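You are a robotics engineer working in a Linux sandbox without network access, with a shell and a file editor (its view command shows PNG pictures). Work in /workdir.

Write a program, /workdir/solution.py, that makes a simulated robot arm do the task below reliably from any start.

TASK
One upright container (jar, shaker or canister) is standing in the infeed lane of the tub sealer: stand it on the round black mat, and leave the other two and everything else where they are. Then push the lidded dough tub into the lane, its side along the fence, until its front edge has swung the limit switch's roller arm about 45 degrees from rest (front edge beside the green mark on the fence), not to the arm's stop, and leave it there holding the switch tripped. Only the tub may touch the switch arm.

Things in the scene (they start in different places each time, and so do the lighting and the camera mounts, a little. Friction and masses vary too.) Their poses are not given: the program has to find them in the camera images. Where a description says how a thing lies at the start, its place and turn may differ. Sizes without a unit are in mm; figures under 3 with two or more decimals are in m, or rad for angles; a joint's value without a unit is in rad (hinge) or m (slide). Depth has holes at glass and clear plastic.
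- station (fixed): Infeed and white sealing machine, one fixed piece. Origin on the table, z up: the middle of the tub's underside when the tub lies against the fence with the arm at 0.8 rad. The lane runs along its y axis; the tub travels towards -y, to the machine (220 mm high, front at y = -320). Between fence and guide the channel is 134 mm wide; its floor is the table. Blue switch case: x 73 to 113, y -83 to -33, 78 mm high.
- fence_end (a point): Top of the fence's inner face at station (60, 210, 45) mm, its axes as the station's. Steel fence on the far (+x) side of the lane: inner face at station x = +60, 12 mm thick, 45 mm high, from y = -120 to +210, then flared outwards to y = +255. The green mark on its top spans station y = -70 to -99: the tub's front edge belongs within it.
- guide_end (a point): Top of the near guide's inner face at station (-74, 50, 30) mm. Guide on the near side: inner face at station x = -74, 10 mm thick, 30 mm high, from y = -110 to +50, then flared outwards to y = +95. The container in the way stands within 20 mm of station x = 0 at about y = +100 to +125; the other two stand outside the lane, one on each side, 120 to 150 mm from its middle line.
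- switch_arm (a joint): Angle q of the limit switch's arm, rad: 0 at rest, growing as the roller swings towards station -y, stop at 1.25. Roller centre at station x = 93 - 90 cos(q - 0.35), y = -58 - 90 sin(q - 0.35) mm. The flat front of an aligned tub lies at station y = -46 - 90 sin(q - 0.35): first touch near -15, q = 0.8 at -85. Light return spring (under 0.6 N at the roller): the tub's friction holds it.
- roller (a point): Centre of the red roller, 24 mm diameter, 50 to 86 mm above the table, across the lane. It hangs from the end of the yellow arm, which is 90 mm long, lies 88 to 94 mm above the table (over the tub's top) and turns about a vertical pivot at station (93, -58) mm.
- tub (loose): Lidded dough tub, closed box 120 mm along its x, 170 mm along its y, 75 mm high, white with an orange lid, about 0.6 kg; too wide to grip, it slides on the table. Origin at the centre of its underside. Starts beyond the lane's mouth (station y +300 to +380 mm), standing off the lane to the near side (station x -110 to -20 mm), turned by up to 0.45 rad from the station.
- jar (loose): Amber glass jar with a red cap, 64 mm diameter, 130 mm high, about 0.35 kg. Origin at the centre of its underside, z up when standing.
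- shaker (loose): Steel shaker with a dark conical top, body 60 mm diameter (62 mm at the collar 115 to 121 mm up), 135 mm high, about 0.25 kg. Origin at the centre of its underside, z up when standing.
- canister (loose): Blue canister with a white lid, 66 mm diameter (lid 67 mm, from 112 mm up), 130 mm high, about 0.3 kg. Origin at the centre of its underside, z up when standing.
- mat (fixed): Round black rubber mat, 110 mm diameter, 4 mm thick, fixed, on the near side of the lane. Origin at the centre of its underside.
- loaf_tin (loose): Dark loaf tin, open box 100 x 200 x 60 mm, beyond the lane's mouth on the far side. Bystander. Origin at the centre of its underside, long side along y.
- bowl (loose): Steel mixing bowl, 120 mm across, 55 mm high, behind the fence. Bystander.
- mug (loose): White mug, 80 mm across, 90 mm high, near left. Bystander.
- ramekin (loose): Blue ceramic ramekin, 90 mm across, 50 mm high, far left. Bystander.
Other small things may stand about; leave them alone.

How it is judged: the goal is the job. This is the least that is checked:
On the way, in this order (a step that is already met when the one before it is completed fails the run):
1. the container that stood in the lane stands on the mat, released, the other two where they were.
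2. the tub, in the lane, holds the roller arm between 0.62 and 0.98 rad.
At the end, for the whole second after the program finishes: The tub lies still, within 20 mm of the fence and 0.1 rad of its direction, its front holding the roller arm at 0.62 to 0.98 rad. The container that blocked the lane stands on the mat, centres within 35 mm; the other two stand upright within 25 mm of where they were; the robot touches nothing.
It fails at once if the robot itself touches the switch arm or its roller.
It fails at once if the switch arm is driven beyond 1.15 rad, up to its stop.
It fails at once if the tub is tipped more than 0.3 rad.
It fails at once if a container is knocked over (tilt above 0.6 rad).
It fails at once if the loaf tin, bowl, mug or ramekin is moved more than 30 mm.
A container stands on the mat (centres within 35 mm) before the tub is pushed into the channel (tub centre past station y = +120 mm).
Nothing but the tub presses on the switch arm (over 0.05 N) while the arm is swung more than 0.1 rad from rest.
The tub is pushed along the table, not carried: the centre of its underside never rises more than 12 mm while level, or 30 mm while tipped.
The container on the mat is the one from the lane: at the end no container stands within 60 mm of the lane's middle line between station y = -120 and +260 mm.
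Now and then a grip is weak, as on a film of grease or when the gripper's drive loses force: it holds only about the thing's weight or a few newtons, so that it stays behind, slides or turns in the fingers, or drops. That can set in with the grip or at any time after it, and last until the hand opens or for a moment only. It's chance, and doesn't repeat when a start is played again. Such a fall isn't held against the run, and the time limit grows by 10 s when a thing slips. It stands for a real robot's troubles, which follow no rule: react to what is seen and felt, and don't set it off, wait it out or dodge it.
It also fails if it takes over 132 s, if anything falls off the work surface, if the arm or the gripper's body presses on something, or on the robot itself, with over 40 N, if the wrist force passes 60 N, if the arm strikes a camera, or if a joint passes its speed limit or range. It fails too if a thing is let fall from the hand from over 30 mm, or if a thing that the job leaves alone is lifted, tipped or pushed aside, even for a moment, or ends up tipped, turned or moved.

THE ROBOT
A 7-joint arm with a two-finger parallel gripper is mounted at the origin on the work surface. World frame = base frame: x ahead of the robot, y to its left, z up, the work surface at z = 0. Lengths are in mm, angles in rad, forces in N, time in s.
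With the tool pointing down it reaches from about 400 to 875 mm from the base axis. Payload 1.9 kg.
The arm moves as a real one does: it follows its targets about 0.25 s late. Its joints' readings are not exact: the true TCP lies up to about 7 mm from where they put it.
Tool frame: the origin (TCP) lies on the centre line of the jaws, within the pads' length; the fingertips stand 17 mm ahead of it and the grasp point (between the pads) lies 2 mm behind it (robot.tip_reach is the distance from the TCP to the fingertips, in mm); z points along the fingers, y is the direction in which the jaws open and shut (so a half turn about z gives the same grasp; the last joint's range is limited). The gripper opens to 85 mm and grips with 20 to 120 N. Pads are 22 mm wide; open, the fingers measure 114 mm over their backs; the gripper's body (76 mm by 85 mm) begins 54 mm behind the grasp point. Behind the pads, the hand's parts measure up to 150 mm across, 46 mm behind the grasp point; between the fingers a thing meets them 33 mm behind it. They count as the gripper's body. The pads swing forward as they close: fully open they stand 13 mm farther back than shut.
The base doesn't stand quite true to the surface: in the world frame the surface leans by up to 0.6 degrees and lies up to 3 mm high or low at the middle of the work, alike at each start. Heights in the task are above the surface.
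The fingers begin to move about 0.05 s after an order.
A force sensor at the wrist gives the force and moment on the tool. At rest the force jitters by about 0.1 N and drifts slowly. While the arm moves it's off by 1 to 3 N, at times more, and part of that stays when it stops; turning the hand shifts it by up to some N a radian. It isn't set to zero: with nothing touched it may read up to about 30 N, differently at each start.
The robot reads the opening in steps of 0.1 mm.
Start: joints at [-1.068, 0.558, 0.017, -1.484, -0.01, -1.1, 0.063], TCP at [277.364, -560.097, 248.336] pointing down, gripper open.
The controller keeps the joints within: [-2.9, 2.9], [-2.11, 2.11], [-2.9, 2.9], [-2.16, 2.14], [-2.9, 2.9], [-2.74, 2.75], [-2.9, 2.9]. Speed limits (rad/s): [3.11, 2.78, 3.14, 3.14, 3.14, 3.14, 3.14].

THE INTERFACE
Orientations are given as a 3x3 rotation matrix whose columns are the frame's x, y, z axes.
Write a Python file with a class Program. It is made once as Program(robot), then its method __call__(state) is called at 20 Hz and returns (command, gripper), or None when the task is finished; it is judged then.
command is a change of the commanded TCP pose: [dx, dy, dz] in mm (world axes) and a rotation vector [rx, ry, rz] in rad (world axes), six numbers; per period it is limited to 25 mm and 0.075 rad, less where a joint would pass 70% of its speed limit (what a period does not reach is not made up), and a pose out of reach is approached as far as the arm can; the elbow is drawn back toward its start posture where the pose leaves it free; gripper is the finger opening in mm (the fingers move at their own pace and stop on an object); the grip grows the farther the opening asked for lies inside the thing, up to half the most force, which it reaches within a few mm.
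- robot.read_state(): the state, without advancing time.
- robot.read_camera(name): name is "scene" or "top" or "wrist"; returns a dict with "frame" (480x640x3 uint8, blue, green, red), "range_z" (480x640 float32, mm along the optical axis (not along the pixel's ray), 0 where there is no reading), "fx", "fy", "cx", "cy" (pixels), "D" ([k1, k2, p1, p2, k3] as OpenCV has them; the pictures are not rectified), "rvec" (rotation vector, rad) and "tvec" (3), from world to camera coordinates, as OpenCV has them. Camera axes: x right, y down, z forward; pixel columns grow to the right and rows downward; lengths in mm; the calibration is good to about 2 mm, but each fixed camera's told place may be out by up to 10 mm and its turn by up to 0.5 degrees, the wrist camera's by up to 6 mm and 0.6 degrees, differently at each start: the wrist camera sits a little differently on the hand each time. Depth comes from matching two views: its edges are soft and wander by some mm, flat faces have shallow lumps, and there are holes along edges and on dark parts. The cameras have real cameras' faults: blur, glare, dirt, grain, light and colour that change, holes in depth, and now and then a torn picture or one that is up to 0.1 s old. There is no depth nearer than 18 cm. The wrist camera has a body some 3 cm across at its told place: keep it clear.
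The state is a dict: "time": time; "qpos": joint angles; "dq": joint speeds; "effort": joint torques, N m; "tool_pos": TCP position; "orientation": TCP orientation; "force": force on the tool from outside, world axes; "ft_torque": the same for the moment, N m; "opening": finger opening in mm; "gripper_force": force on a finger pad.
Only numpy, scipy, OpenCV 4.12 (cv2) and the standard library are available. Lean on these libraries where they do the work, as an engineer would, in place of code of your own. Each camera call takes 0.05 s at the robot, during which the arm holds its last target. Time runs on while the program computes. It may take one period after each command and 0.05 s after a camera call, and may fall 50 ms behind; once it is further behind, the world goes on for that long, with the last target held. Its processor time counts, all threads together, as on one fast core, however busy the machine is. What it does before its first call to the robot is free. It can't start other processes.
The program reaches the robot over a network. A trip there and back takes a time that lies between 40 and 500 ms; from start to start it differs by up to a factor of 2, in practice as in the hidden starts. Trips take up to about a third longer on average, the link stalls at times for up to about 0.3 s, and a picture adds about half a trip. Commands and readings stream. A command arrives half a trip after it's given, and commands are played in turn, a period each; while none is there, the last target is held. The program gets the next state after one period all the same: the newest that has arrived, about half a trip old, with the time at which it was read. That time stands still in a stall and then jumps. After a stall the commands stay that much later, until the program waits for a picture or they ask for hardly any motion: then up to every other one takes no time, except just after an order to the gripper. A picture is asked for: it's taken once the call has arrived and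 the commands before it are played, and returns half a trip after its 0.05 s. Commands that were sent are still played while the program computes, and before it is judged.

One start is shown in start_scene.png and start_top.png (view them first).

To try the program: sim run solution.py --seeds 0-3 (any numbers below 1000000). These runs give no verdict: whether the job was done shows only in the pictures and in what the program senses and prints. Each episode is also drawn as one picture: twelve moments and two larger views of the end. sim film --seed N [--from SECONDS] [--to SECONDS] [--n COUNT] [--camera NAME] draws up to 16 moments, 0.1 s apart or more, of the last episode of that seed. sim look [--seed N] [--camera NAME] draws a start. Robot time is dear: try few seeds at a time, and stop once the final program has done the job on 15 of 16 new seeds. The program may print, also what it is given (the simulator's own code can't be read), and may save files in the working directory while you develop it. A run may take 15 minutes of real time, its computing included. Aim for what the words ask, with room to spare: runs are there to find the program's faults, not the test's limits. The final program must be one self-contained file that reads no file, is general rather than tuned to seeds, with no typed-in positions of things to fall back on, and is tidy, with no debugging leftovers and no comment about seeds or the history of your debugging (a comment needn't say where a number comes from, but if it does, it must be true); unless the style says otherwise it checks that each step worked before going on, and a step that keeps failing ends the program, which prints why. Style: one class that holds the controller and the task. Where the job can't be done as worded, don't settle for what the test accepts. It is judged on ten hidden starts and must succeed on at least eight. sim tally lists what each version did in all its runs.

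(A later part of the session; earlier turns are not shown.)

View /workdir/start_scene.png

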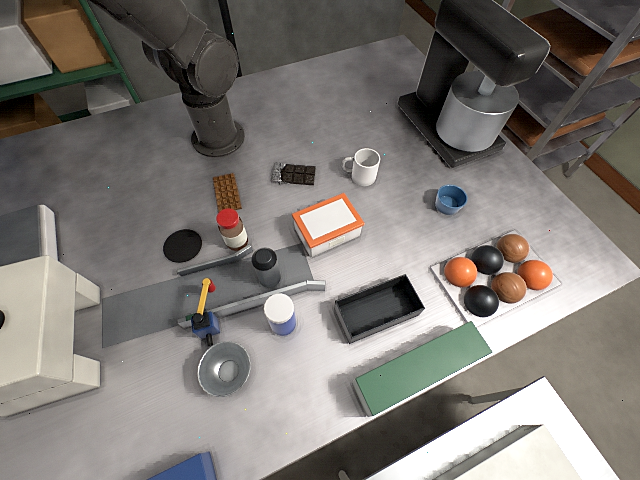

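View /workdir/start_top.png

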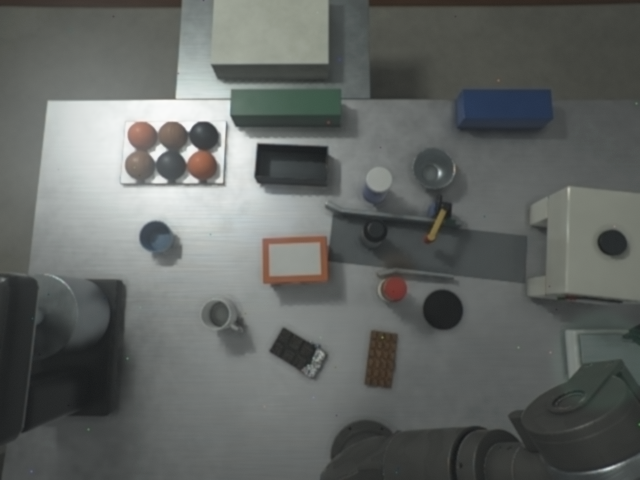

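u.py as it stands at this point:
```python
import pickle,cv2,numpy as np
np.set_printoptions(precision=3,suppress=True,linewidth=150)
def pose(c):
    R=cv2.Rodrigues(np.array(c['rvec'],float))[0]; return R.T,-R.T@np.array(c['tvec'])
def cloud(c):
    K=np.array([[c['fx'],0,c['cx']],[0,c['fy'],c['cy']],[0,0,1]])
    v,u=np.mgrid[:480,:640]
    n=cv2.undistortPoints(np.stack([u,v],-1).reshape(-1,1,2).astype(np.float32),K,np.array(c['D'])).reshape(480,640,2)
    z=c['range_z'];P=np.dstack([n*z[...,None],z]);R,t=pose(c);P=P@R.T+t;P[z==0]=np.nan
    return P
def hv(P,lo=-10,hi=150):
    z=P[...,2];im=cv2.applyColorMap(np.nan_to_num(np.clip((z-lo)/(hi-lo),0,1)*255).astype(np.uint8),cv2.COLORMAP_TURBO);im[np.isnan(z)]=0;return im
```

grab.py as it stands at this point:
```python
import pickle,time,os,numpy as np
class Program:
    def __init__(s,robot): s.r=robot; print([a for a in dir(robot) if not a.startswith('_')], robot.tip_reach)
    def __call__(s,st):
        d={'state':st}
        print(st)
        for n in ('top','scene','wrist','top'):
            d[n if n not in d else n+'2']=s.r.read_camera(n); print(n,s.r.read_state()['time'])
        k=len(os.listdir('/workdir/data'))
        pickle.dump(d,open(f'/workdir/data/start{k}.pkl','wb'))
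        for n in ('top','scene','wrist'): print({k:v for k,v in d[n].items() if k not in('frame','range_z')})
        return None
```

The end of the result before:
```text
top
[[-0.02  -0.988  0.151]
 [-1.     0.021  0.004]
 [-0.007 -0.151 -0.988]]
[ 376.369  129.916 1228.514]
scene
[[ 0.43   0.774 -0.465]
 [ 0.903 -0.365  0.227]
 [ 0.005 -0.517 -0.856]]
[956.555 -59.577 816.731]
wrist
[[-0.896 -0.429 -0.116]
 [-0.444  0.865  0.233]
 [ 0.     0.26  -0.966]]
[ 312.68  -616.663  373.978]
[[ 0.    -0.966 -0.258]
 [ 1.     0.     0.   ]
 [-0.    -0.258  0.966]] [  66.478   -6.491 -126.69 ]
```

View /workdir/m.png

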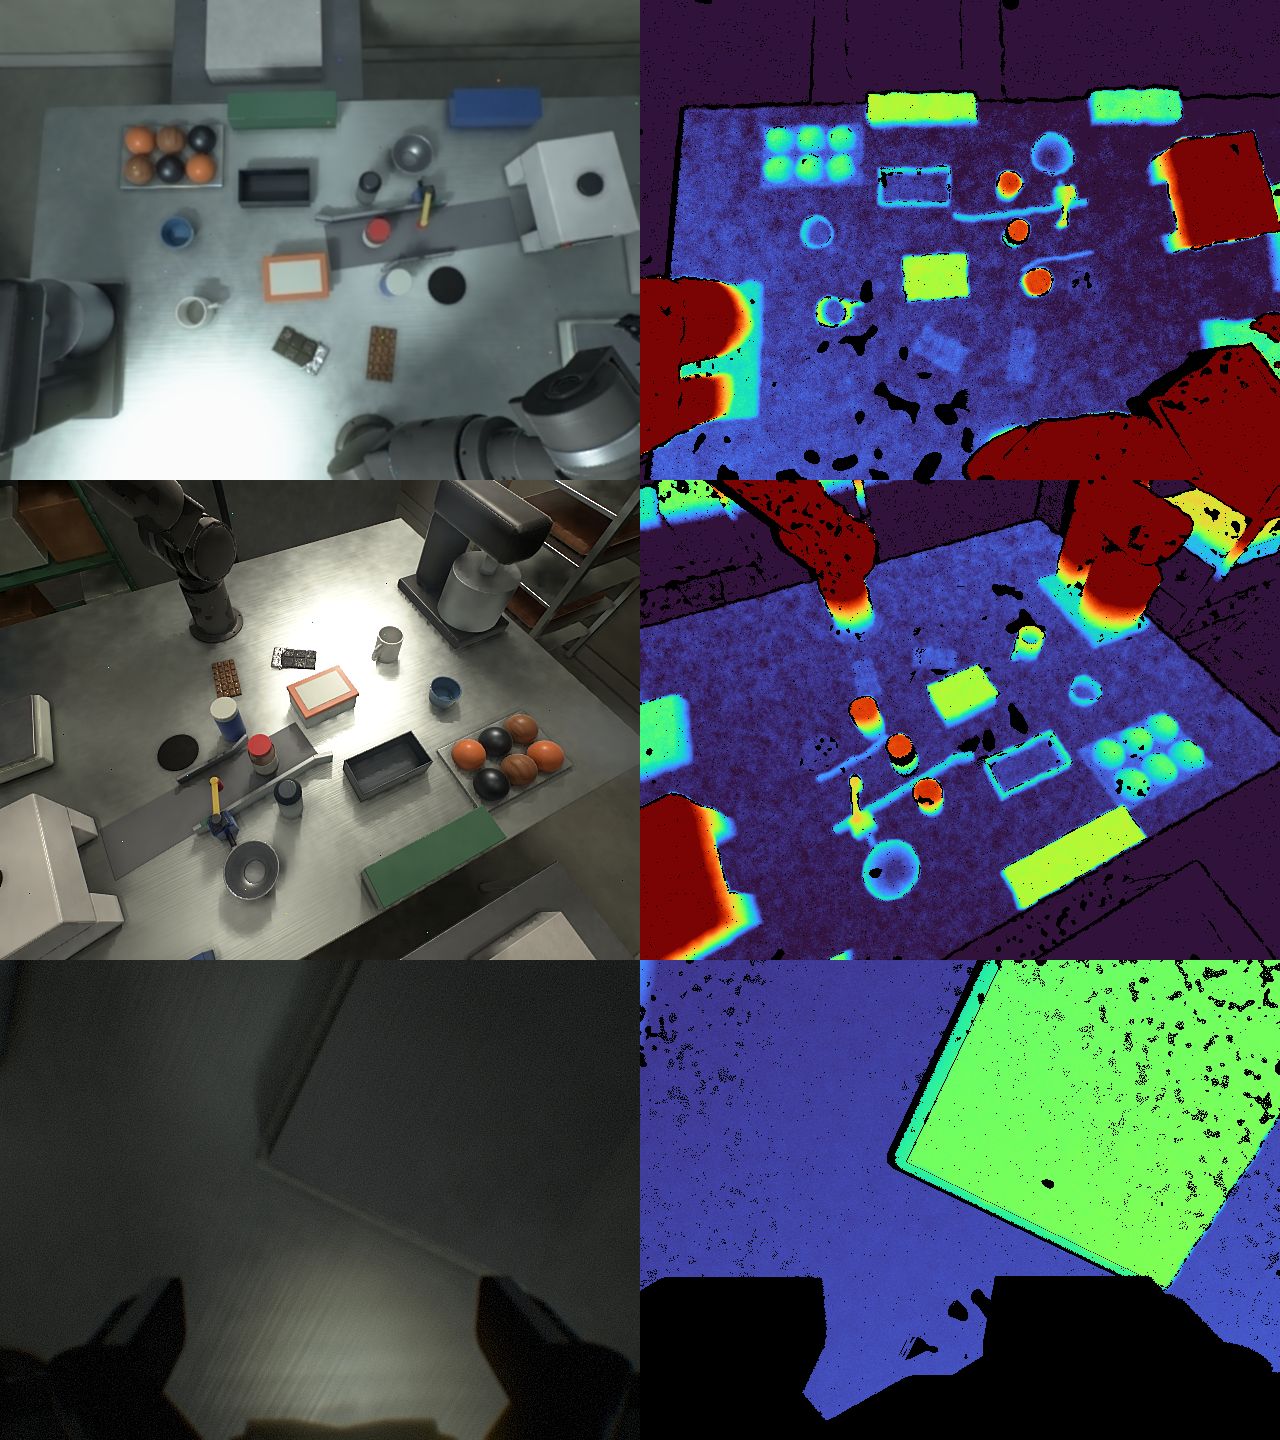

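```bash
cd /workdir; cat >> u.py <<'E'
def ortho(c,x0=150,x1=950,y0=-650,y1=600,res=1.5,zs=None):
    P=cloud(c);ok=~np.isnan(P[...,2]);p=P[ok];col=c['frame'][ok]
    H,W=int((x1-x0)/res),int((y1-y0)/res)
    o=np.argsort(p[:,2]);p=p[o];col=col[o]
    r=((x1-p[:,0])/res).astype(int);q=((y1-p[:,1])/res).astype(int)
    m=(r>0)&(r<H-1)&(q>0)&(q<W-1)
    im=np.zeros((H,W,3),np.uint8);Z=np.full((H,W,3),np.nan)
    rr=np.stack([r[m]+a for a in(0,1) for b in (0,1)],1).ravel();qq=np.stack([q[m]+b for a in(0,1) for b in (0,1)],1).ravel()
    im[rr,qq]=np.repeat(col[m],4,0);Z[rr,qq]=np.repeat(p[m],4,0)
    h=hv(Z)
    for I in(im,h):
      for x in range(int(np.ceil(x0/100))*100,x1,100): cv2.putText(I,str(x),(0,int((x1-x)/res)),0,.4,(255,255,255));cv2.line(I,(0,int((x1-x)/res)),(10,int((x1-x)/res)),(255,255,255))
      for y in range(int(np.ceil(y0/100))*100,y1,100): cv2.putText(I,str(y),(int((y1-y)/res),20),0,.4,(255,255,255));cv2.line(I,(int((y1-y)/res),0),(int((y1-y)/res),10),(255,255,255))
    return im,h
E
python3 -c "
from u import *
d=pickle.load(open('data/start0.pkl','rb'))
cv2.imwrite('m.png',np.vstack([np.hstack(ortho(d[n])) for n in ('top','scene')]))
"
```

View /workdir/m.png

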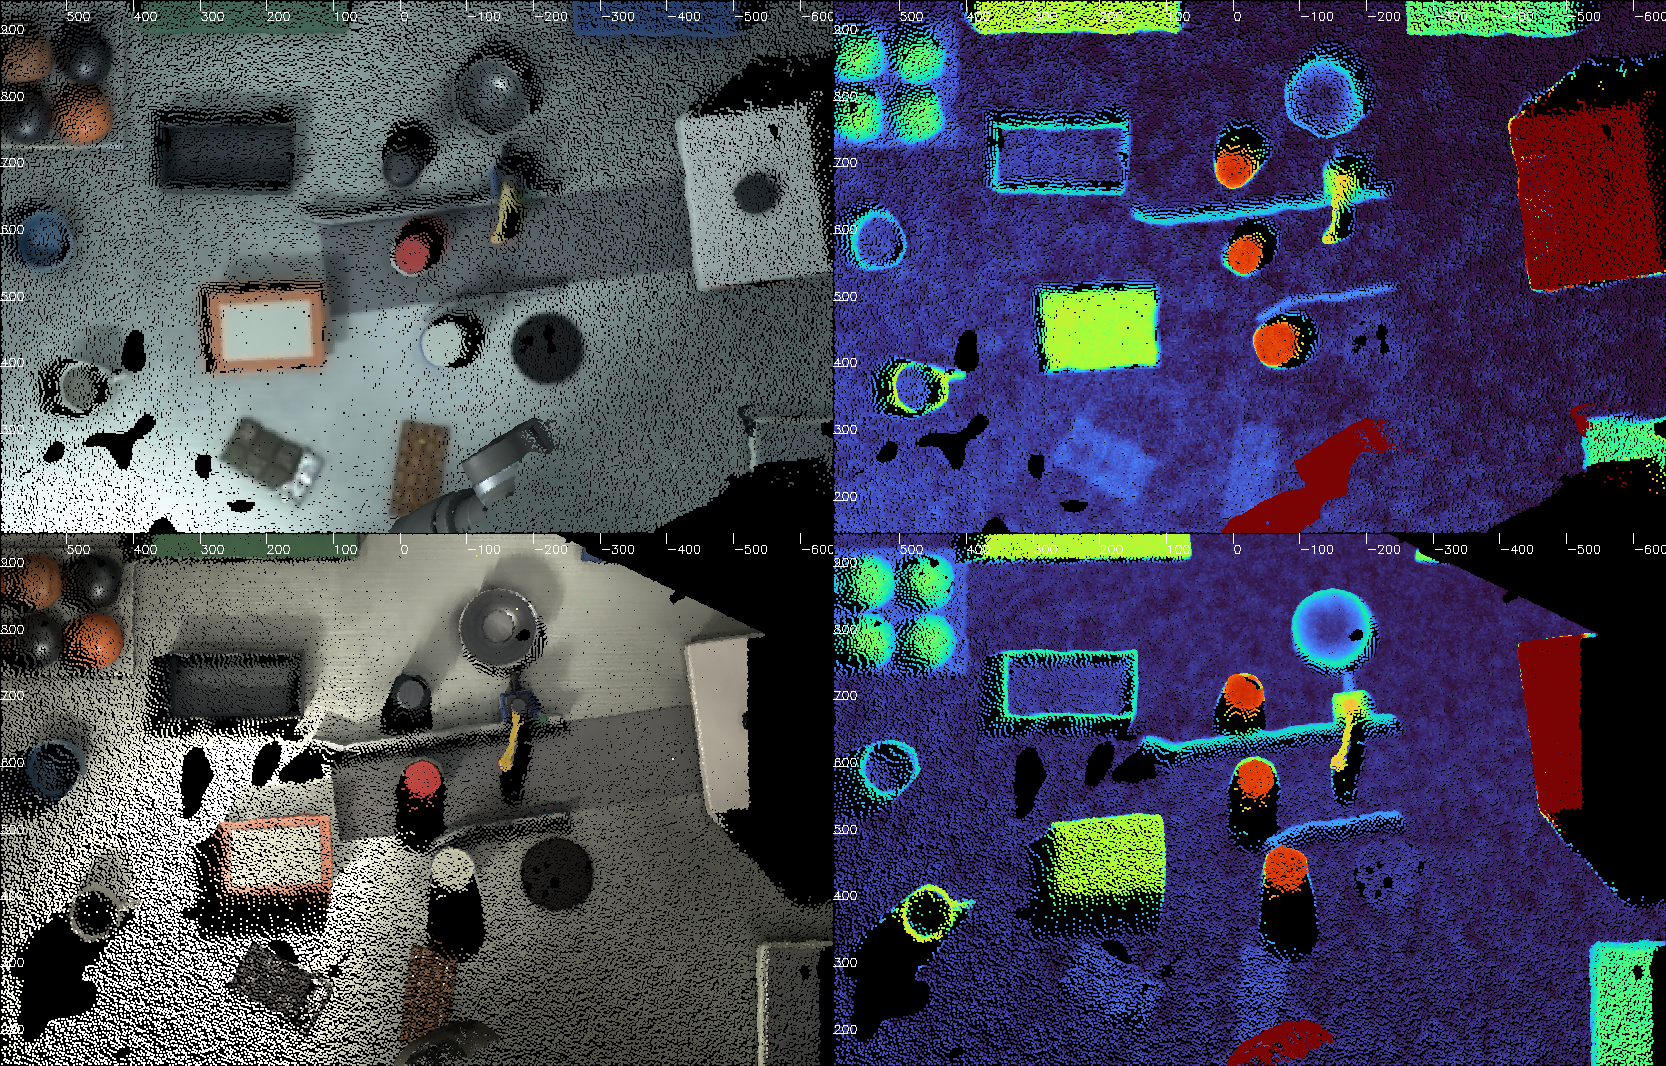

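```bash
cd /workdir; cat > grab.py <<'E'
import pickle,os,numpy as np,cv2
from scipy.spatial.transform import Rotation as Rot
def rot2(a): return np.array([[np.cos(a),-np.sin(a)],[np.sin(a),np.cos(a)]])
def down(y): return np.array([[np.cos(y),np.sin(y),0],[np.sin(y),-np.cos(y),0],[0,0,-1.]])
def cloud(c):
    K=np.array([[c['fx'],0,c['cx']],[0,c['fy'],c['cy']],[0,0,1]])
    v,u=np.mgrid[:480,:640]
    n=cv2.undistortPoints(np.stack([u,v],-1).reshape(-1,1,2).astype(np.float32),K,np.array(c['D'])).reshape(480,640,2)
    z=c['range_z'];P=np.dstack([n*z[...,None],z]);R=cv2.Rodrigues(c['rvec'])[0]
    return ((P-c['tvec'])@R)[z>0]
def coarse(c):
    p=cloud(c); p=p[(p[:,0]>200)&(p[:,0]<950)&(abs(p[:,1])<700)]
    s=p[::11];A=np.c_[s[:,:2],np.ones(len(s))];k=np.zeros(3)
    for tol in (25,12,6,4):
        m=abs(s[:,2]-A@k)<tol;k=np.linalg.lstsq(A[m],s[m,2],rcond=None)[0]
    h=p[:,2]-p[:,:2]@k[:2]-k[2]
    H=np.zeros((200,350),np.float32);np.maximum.at(H,(((p[:,0]-200)/4).astype(int),((p[:,1]+700)/4).astype(int)),np.clip(h,0,45))
    g=np.stack(np.mgrid[-70:71,-70:71],-1)*4.;best=(-1e9,)
    for a in np.arange(-.6,.6,.02):
        q=g@rot2(a);x,y=q[...,0],q[...,1]
        T=np.zeros(x.shape,np.float32)
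        for xc,y0,y1 in((66,-120,210),(-79,-110,50)):
            d=abs(x-xc);T+=((y>y0)&(y<y1))*((d<8)-.5*((d>12)&(d<28)))
        T+=(abs(x-93)<20)&(abs(y+58)<25)
        r=cv2.filter2D(H,-1,T,borderType=cv2.BORDER_CONSTANT);i=np.unravel_index(r.argmax(),r.shape)
        if r[i]>best[0]:best=(r[i],202+4*i[0],-698+4*i[1],a)
    return best
class Program:
    def __init__(s,robot): s.r=robot;s.g=s.run();s.grip=85;s.log=[];s.d={}
    def __call__(s,st):
        s.st=st;s.log.append((st,getattr(s,'p',None)));c=next(s.g,None)
        return None if c is None else (c,s.grip)
    def step(s,p,yaw):
        R=down(yaw);c=np.r_[p-s.p,Rot.from_matrix(R@s.R.T).as_rotvec()];s.p,s.R,s.yaw=p,R,yaw;return c
    def move(s,p,yaw,v=300):
        p=np.array(p,float);p0,y0=s.p,s.yaw
        n=int(max(np.linalg.norm(p-p0)/v*1.5,abs(yaw-y0)/1.4*1.5,.5)*20)
        for i in range(1,n+1):
            u=i/n;u=u*u*(3-2*u);yield s.step(p0+(p-p0)*u,y0+(yaw-y0)*u)
    def wait(s,t):
        for i in range(int(t*20)): yield np.zeros(6)
    def shot(s,k):
        yield from s.wait(1.)
        s.d[k]=s.r.read_camera('wrist');s.d[k]['st']=s.r.read_state();print(k,s.st['time'],s.st['tool_pos']-s.p,s.st['qpos'].round(2),s.st['force'].round(1))
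    def run(s):
        s.p=s.st['tool_pos'].copy();s.R=s.st['orientation'];s.yaw=np.arctan2(s.R[1,0],s.R[0,0])
        for n in('top','scene'): s.d[n]=s.r.read_camera(n)
        b=coarse(s.d['top']);print(b,coarse(s.d['scene']));o=np.array(b[1:3]);a=b[3];s.d['coarse']=b
        W=lambda x,y,z:np.r_[o+rot2(a)@[x,y],z]
        yield from s.move(s.p+[0,0,100],s.yaw)
        yield from s.move(W(-20,20,350),a-np.pi/2); yield from s.shot('A')
        yield from s.move(W(-20,190,350),a+np.pi/2); yield from s.shot('B')
        yield from s.move(W(-20,110,260),a); yield from s.shot('C')
        yield from s.move(W(-50,330,330),a); yield from s.shot('D')
        yield from s.move(W(-180,300,200),a); yield from s.shot('E')
        yield from s.move(W(-150,-60,200),a); yield from s.shot('F')
        s.d['log']=s.log
        pickle.dump(s.d,open(f'/workdir/data/v{len(os.listdir("/workdir/data"))}.pkl','wb'))
E
python3 -c "
from grab import *
d=pickle.load(open('data/start0.pkl','rb'));print(coarse(d['top']),coarse(d['scene']))" && sim run grab.py --seeds 2-4; ls data
```

```text
(np.float32(16482.002), np.int64(582), np.int64(-114), np.float64(0.14000000000000068)) (np.float32(17436.746), np.int64(590), np.int64(-130), np.float64(0.14000000000000068))
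seed 2: ran (23.57 s, 0.62 s of it while the program computed)
  peaks (forces smoothed over 0.04 s; joint_speed as a share of its limit): {'wrist_N': 1.29, 'joint_speed': 0.38}
  printed:
    (np.float32(15938.506), np.int64(570), np.int64(-98), np.float64(-0.11999999999999955)) (np.float32(16090.148), np.int64(558), np.int64(-94), np.float64(-0.11999999999999955))
    A 5.5667 [ 0.12156933 -1.13564624  1.13522692] [-0.11  0.35  0.05 -1.53 -0.02 -1.26  1.63] [ -0.6  -3.4 -12.3]
    B 10.35 [ 0.23819012 -0.64856255  0.95912695] [ 0.01  0.36  0.3  -1.53 -0.11 -1.27 -1.13] [ -1.3  -2.5 -12.5]
    C 13.4333 [-0.1612329   1.38783957 -0.87393902] [ 0.17  0.47 -0.13 -1.61  0.07 -1.06  0.15] [ -0.4  -2.7 -12.3]
    D 15.9917 [-0.05858883 -0.45885144  0.91299489] [ 0.46  0.47 -0.01 -1.41  0.   -1.26  0.57] [ -0.5  -2.9 -12.2]
    E 18.325 [ 0.75626196 -0.33809739  1.2889821 ] [ 0.6   0.4  -0.07 -1.92  0.04 -0.83  0.63] [ -0.1  -2.5 -11.8]
    F 21.6917 [-0.1856767   0.04704914  0.90176701] [-0.08  0.36 -0.21 -2.    0.1  -0.79 -0.23] [ -0.3  -2.6 -12.2]
seed 3: ran (25.13 s, 0.62 s of it while the program computed)
  peaks (forces smoothed over 0.04 s; joint_speed as a share of its limit): {'wrist_N': 1.32, 'joint_speed': 0.38}
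  printed:
    (np.float32(15162.33), np.int64(578), np.int64(-158), np.float64(0.04000000000000059)) (np.float32(15972.988), np.int64(578), np.int64(-154), np.float64(0.020000000000000573))
    A 5.7083 [0.562094   0.78905613 0.99315172] [-0.23  0.38  0.06 -1.49 -0.03 -1.27  1.37] [4.  0.  0.5]
    B 10.7417 [-2.15510379 -1.26235732  0.71732512] [-0.11  0.3   0.3  -1.61 -0.09 -1.25 -1.4 ] [ 3.5 -0.4 -0.1]
    C 14.1 [0.372327   0.58104042 0.70645259] [ 0.07  0.46 -0.14 -1.63  0.08 -1.05 -0.13] [3.1 0.1 0.3]
    D 16.9167 [-0.10237274 -1.30051421  0.45744111] [ 0.41  0.35 -0.04 -1.59  0.01 -1.19  0.33] [3.3 0.1 0.1]
    E 19.5083 [1.32355245 0.24886136 2.5705467 ] [ 0.52  0.29 -0.12 -2.08  0.05 -0.76  0.33] [ 3.8 -0.3  0.1]
    F 22.975 [0.20753598 1.281804   0.52523039] [-0.27  0.43 -0.19 -1.88  0.11 -0.84 -0.55] [3.6 0.3 0.4]
seed 4: ran (24.27 s, 0.53 s of it while the program computed)
  peaks (forces smoothed over 0.04 s; joint_speed as a share of its limit): {'wrist_N': 1.3, 'joint_speed': 0.38}
  printed:
    (np.float32(15392.499), np.int64(562), np.int64(-166), np.float64(-0.11999999999999955)) (np.float32(14981.868), np.int64(562), np.int64(-174), np.float64(-0.13999999999999957))
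    A 5.4167 [0.31924764 0.77599268 0.94967984] [-0.22  0.36  0.04 -1.52 -0.02 -1.26  1.5 ] [-10.    0.1  -2.9]
    B 10.5083 [ 0.28549514 -0.82133471  0.99238337] [-0.11  0.33  0.29 -1.57 -0.1  -1.26 -1.25] [-8.3 -0.1 -2.9]
    C 13.7333 [ 0.14031085  1.34881126 -0.16534609] [ 0.06  0.47 -0.14 -1.63  0.08 -1.05  0.02] [-9.  -1.2 -3. ]
    D 16.4417 [-0.06986833 -0.94872235  1.00335635] [ 0.37  0.41 -0.02 -1.5   0.01 -1.23  0.46] [-9.3 -1.5 -3.1]
    E 18.8917 [ 0.63750938 -0.19142431  1.20910829] [ 0.5   0.35 -0.09 -2.    0.04 -0.79  0.5 ] [-9.2 -1.4 -2.8]
    F 22.2417 [-0.37240912 -0.17784927  0.96601273] [-0.24  0.39 -0.2  -1.95  0.11 -0.81 -0.38] [-8.8 -0.9 -3.1]
seed 2 drawn, picture: /workdir/pics/film_4_2.png
seed 3 drawn, picture: /workdir/pics/film_4_3.png
seed 4 drawn, picture: /workdir/pics/film_4_4.png
3 run
start0.pkl
v1.pkl
v2.pkl
v3.pkl
```

```bash
cd /workdir; python3 -c "
from u import *
D=[pickle.load(open(f'data/v{i}.pkl','rb')) for i in (1,2,3)]
cv2.imwrite('m.png',np.vstack([np.hstack([d[k]['frame'] if j==0 else hv(cloud(d[k])) for d in D]) for k in 'AB' for j in (0,1)]))
cv2.imwrite('m2.png',np.vstack([np.hstack([d[k]['frame'] if j==0 else hv(cloud(d[k])) for d in D]) for k in 'CD' for j in (0,1)]))
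"
```

View /workdir/m.png

View /workdir/m2.png

View /workdir/pics/film_4_2.png

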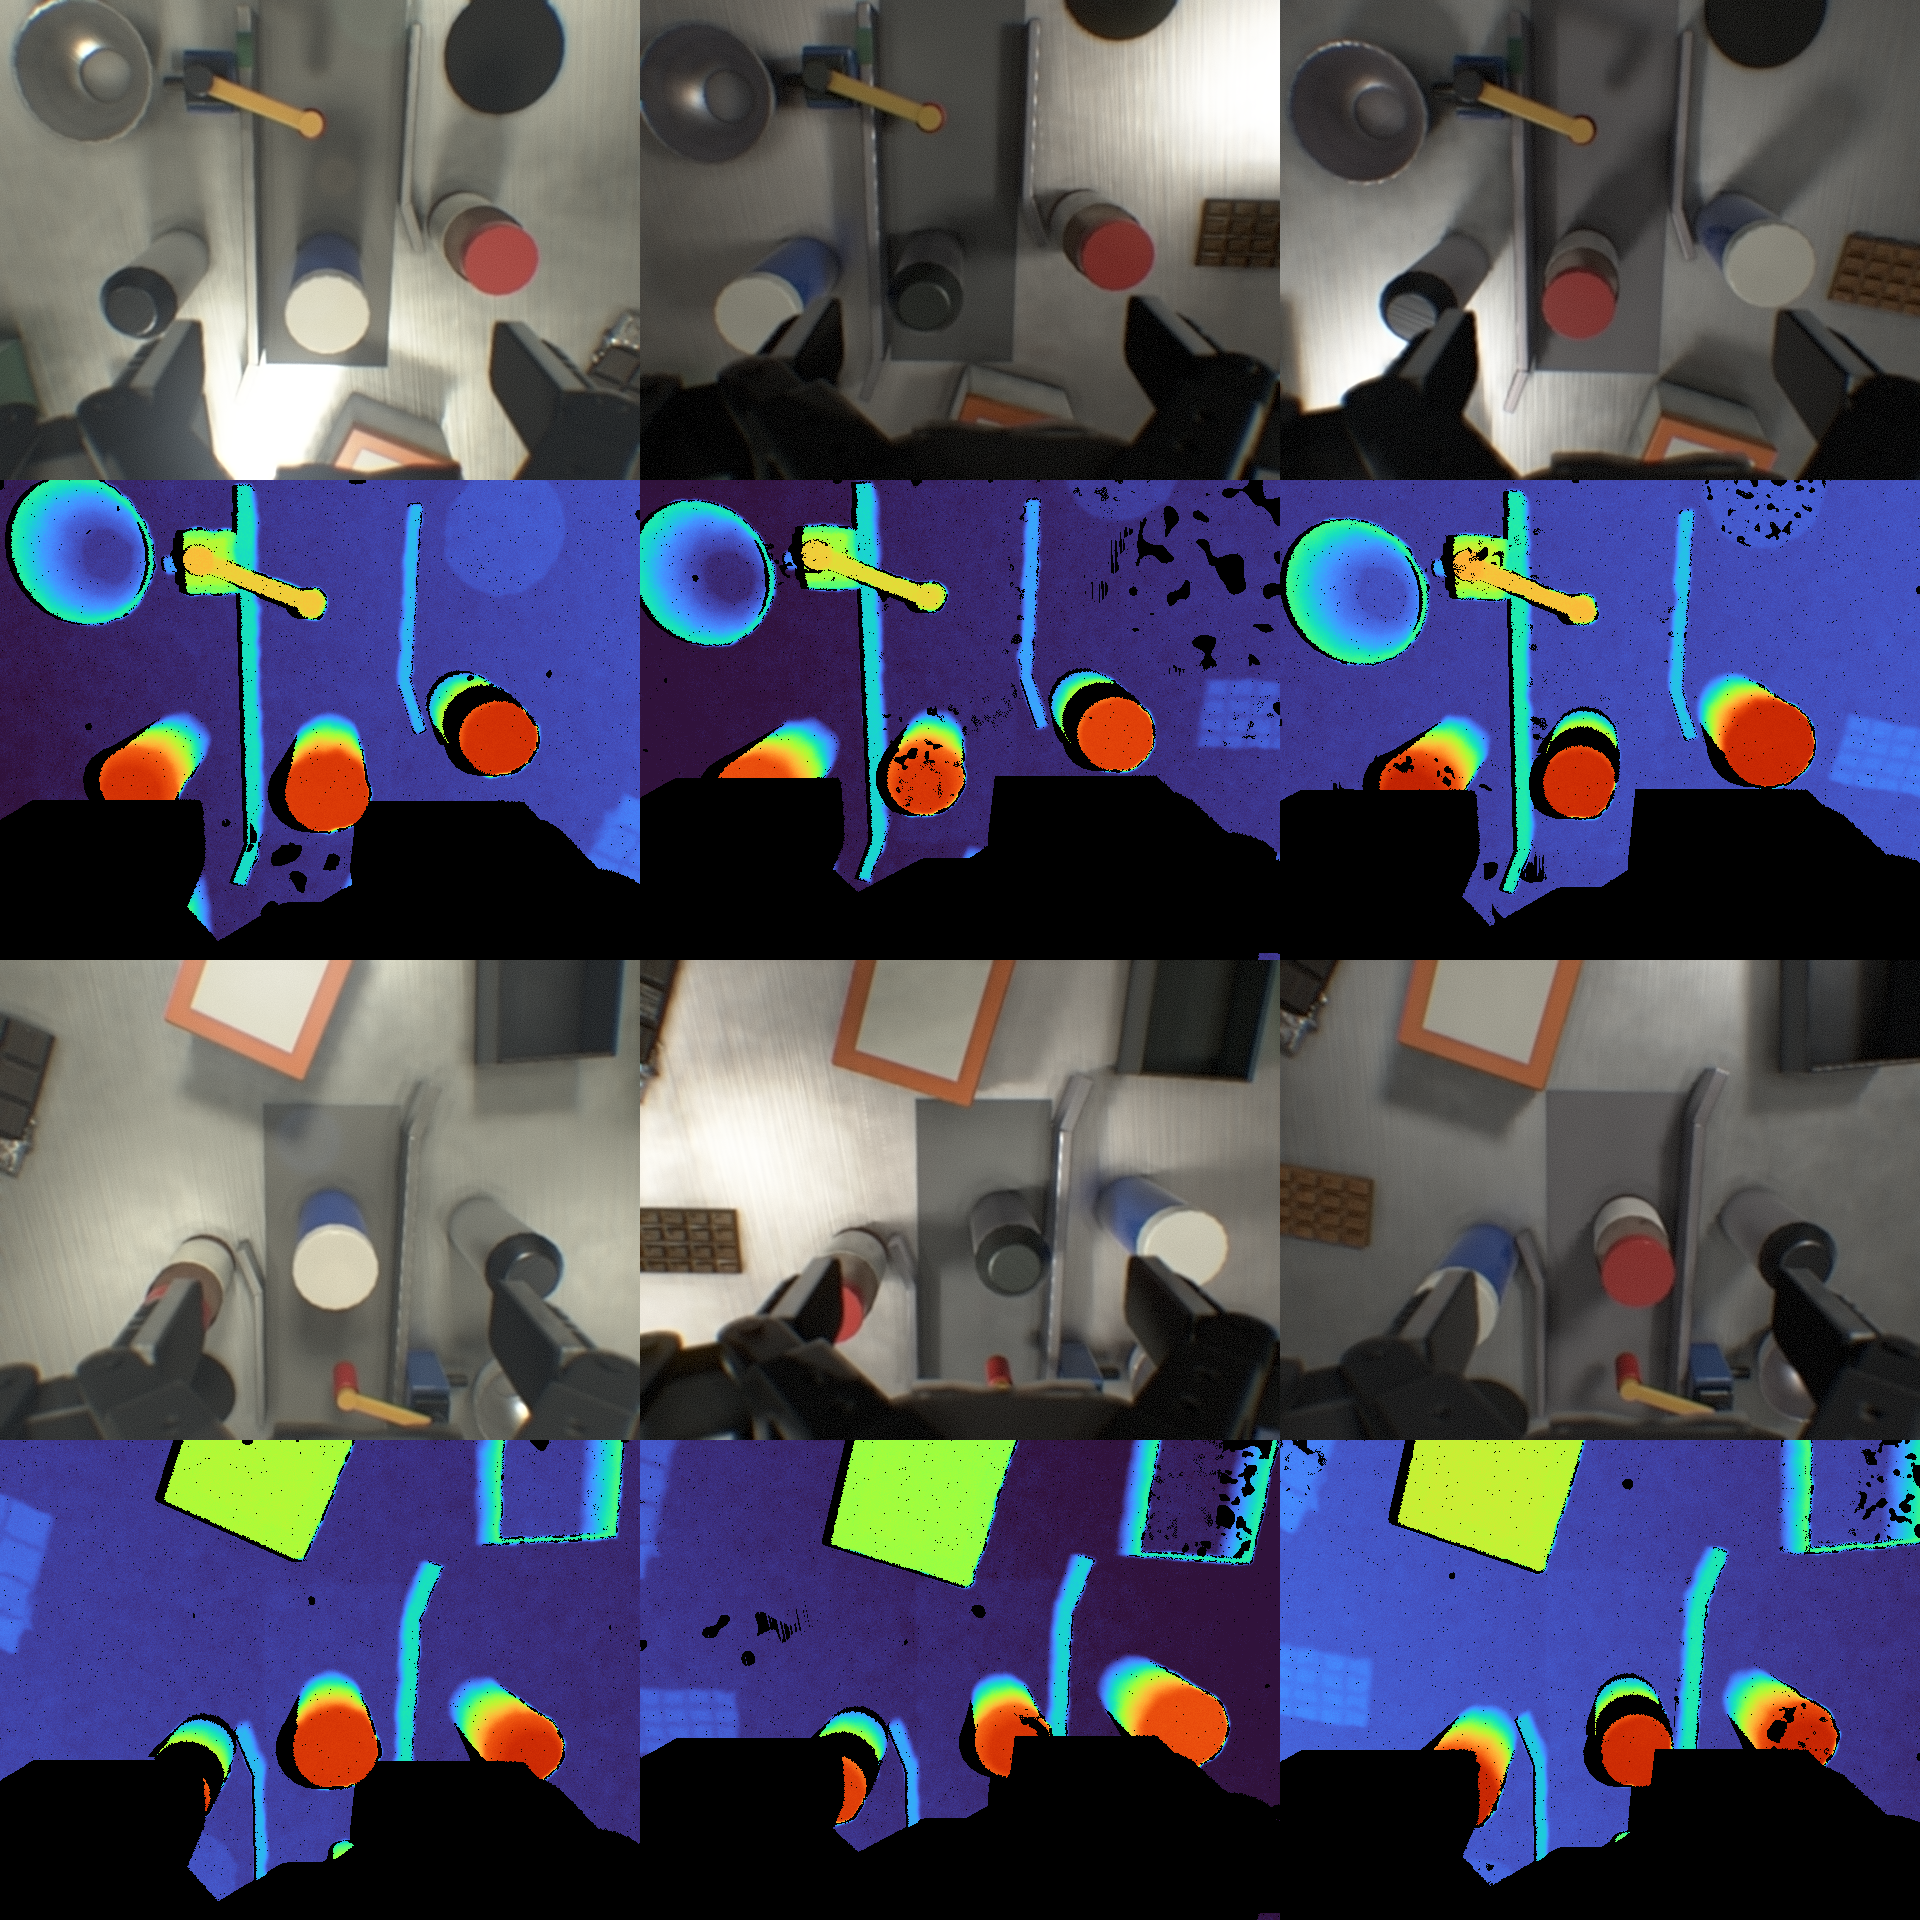

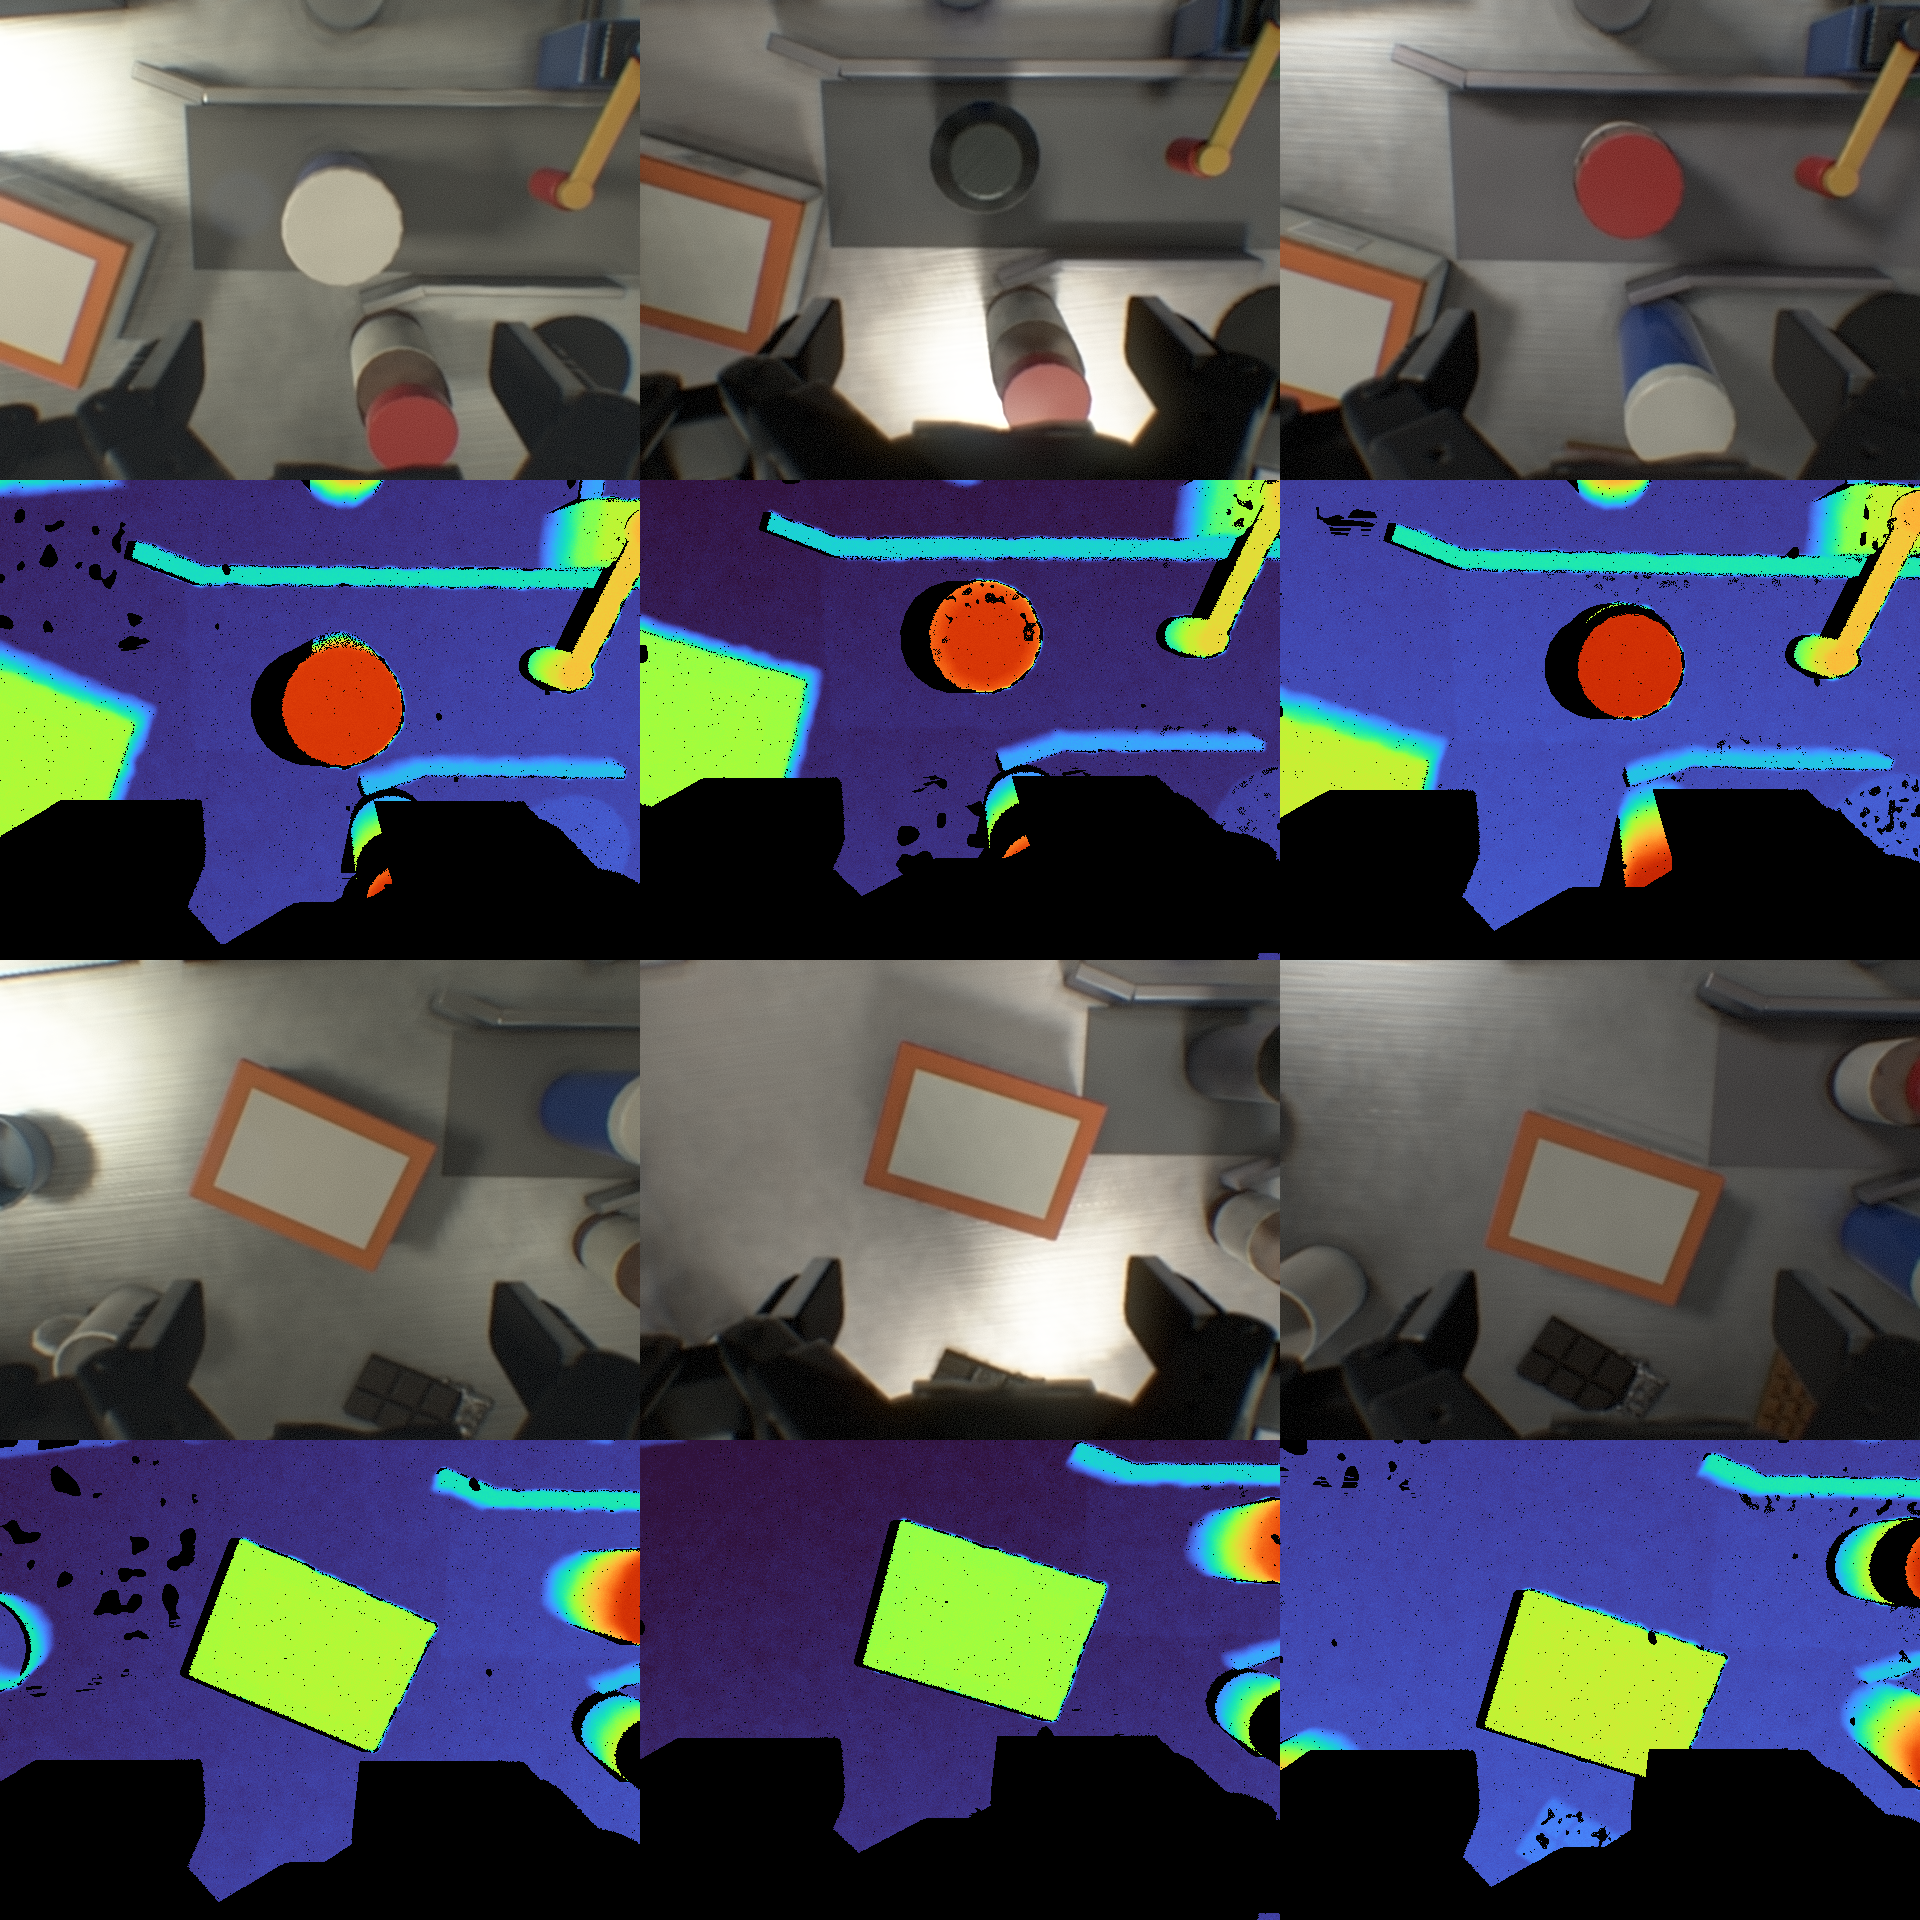

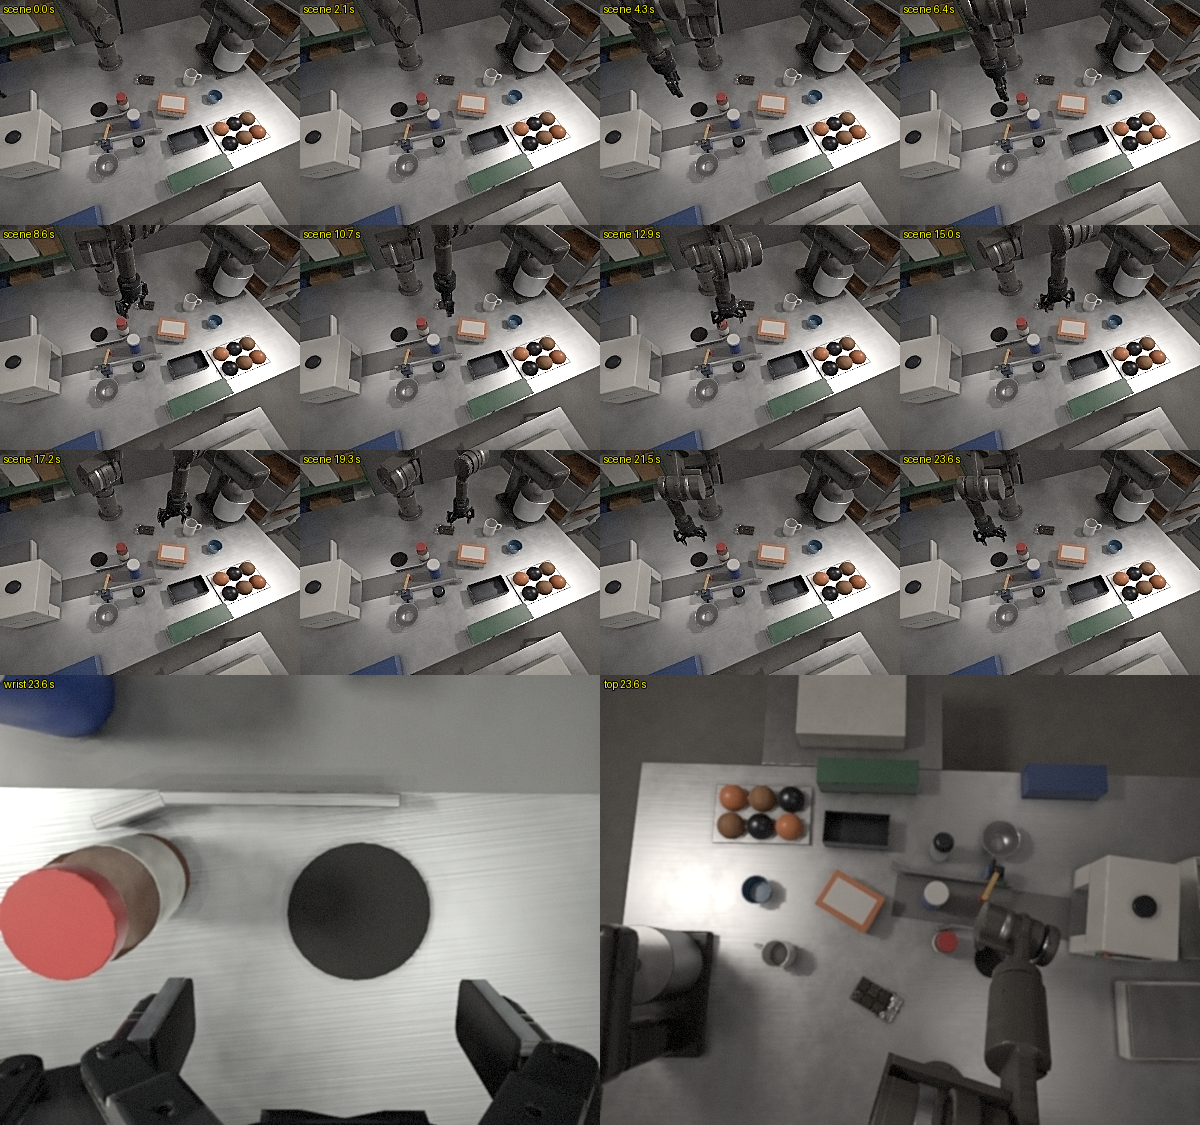

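```bash
cd /workdir; cat > kin.py <<'E'
from u import *
from scipy.spatial.transform import Rotation as Rot
from scipy.optimize import least_squares
D=[pickle.load(open(f'data/v{i}.pkl','rb')) for i in (1,2,3)]
L=[s for d in D for s,_ in d['log'][::10]]
def fk(q,k):
    R=np.eye(3);p=np.zeros(3)
    for i,(ax,sg) in enumerate(zip('zyzyzyz',(1,1,1,-1,1,-1,1))):
        if i==1:p=p+R@[0,0,k[0]]
        if i==3:p=p+R@[k[4],0,k[1]]
        if i==5:p=p+R@[k[5],0,k[2]]
        R=R@Rot.from_euler(ax,sg*q[i]).as_matrix()
    return p+R@[0,0,k[3]]
r=least_squares(lambda k:np.concatenate([fk(s['qpos'],k)-s['tool_pos'] for s in L]),[360,400,400,300,0,0]);print(r.x,abs(r.fun).max())
k=r.x
for z in (40,60,110,180,260,350,400):
    dd=np.sqrt(k[1]**2+k[2]**2+2*k[1]*k[2]*np.cos(2.16));print(z,np.sqrt(dd**2-(z+k[3]-k[0])**2))
for d in D:
  for n in ['top','scene']+list('ABCDEF'):
    p=cloud(d[n]).reshape(-1,3);p=p[~np.isnan(p[:,2])];p=p[(p[:,0]>250)&(p[:,0]<850)&(abs(p[:,1])<450)]
    s=p[::7];A=np.c_[s[:,:2]-[550,0],np.ones(len(s))];k=np.zeros(3)
    for tol in (25,12,6,3,2):
        m=abs(s[:,2]-A@k)<tol;k=np.linalg.lstsq(A[m],s[m,2],rcond=None)[0]
    h=s[:,2]-A@k
    print(n,k*[1000,1000,1],h[m].std(),[round(np.median(h[abs(h-t)<5]),1) for t in (45,75,131) if (abs(h-t)<5).any()])
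  lg=d['log'];t=np.array([s['time'] for s,_ in lg]);print(np.diff(t)[:60])
E
python3 kin.py
```

```text
[-746.471  480.207  419.848 -831.047   15.815   51.259] 38.681908367047726
40 425.218437322895
60 426.84162068476604
110 426.791979098108
180 416.7638028975584
260 389.90289335105786
350 335.18351680259326
400 288.6271196714482
top [-1.931  1.942  4.656] 1.1255970400745925 [np.float64(43.6), np.float64(75.3), np.float64(129.8)]
scene [-6.532  9.407 -3.165] 1.095299489277375 [np.float64(44.2), np.float64(74.5), np.float64(130.4)]
A [-20.114  -3.011  -1.974] 0.9261055623472625 [np.float64(44.6), np.float64(76.2), np.float64(129.9)]
B [-8.667 -5.748 -1.348] 0.8979122874800027 [np.float64(44.3), np.float64(75.6), np.float64(129.8)]
C [-15.464  -9.945  -1.332] 0.8673704584143733 [np.float64(44.3), np.float64(75.8), np.float64(129.6)]
D [-12.962 -11.753   0.847] 0.8684971602300111 [np.float64(44.3), np.float64(75.6), np.float64(129.3)]
E [-11.52  -11.132   0.178] 0.7549945808085411 [np.float64(45.4), np.float64(75.6)]
F [-10.196  -4.818  -2.523] 0.7919198934785918 [np.float64(45.3), np.float64(74.3), np.float64(129.6)]
[1.375 0.042 0.033 0.075 0.05  0.05  0.05  0.042 0.058 0.05  0.05  0.05  0.05  0.042 0.058 0.05  0.05  0.042 0.058 0.05  0.05  0.033 0.058 0.05
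 0.058 0.05  0.05  0.05  0.05  0.042 0.058 0.05  0.05  0.05  0.033 0.058 0.042 0.067 0.05  0.05  0.05  0.05  0.033 0.067 0.05  0.042 0.058 0.05
 0.05  0.033 0.067 0.033 0.067 0.05  0.042 0.058 0.05  0.05  0.05  0.05 ]
top [-9.189  0.809 -5.049] 1.1326805827590218 [np.float64(43.8), np.float64(74.9), np.float64(129.5)]
scene [-11.502   0.593   6.764] 1.0874364442960494 [np.float64(44.6), np.float64(75.4), np.float64(129.7)]
A [-12.777   1.522  -5.965] 0.926336696290713 [np.float64(44.6), np.float64(76.5), np.float64(130.0)]
B [-15.843  -7.209  -5.935] 0.9070298866114926 [np.float64(44.4), np.float64(75.8), np.float64(129.9)]
C [-18.087  -2.16   -5.757] 0.8678442866642615 [np.float64(44.2), np.float64(75.8), np.float64(134.2)]
D [-15.656  -4.148  -5.47 ] 0.8711824149153572 [np.float64(44.2), np.float64(75.7), np.float64(127.1)]
E [-15.282  -3.157  -6.451] 0.7479036758664673 [np.float64(42.7), np.float64(75.6)]
F [-12.74    3.03   -5.886] 0.7984522707562072 [np.float64(44.6), np.float64(73.5), np.float64(129.7)]
[1.525 0.042 0.033 0.067 0.058 0.05  0.033 0.058 0.042 0.058 0.058 0.05  0.05  0.05  0.05  0.042 0.058 0.05  0.05  0.042 0.05  0.033 0.075 0.033
 0.067 0.042 0.05  0.042 0.067 0.042 0.058 0.05  0.05  0.042 0.058 0.05  0.05  0.042 0.05  0.058 0.05  0.05  0.05  0.05  0.042 0.033 0.058 0.067
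 0.042 0.05  0.    0.    0.    0.208 0.05  0.042 0.042 0.058 0.033 0.075]
top [-6.158 -5.429  6.967] 1.1080839715922857 [np.float64(42.8), np.float64(74.7), np.float64(129.2)]
scene [-4.172 -1.934 -2.736] 1.099075597313807 [np.float64(45.1), np.float64(74.7), np.float64(130.0)]
A [-10.727   1.175   2.09 ] 0.9121649674528953 [np.float64(44.8), np.float64(75.7), np.float64(129.7)]
B [-18.214  -7.607   2.062] 0.8909607343065284 [np.float64(44.4), np.float64(75.7), np.float64(129.7)]
C [-17.922  -0.309   2.232] 0.8684380286221952 [np.float64(44.4), np.float64(75.6), np.float64(129.3)]
D [-15.692  -2.056   1.944] 0.8643532765687467 [np.float64(44.4), np.float64(75.6), np.float64(127.9)]
E [-14.788  -0.685   0.848] 0.7496179021990248 [np.float64(45.2), np.float64(75.7)]
F [-12.502   6.146   2.813] 0.7886513771782677 [np.float64(45.0), np.float64(75.8), np.float64(129.5)]
[1.767 0.058 0.05  0.042 0.05  0.042 0.067 0.05  0.05  0.042 0.05  0.058 0.05  0.05  0.05  0.05  0.05  0.042 0.058 0.033 0.058 0.05  0.05  0.042
 0.058 0.025 0.075 0.042 0.067 0.05  0.05  0.017 0.083 0.042 0.05  0.05  0.05  0.058 0.05  0.05  0.042 0.05  0.058 0.025 0.05  0.067 0.042 0.05
 0.058 0.042 0.067 0.042 0.05  0.042 0.033 0.083 0.042 0.025 0.067 0.067]
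```

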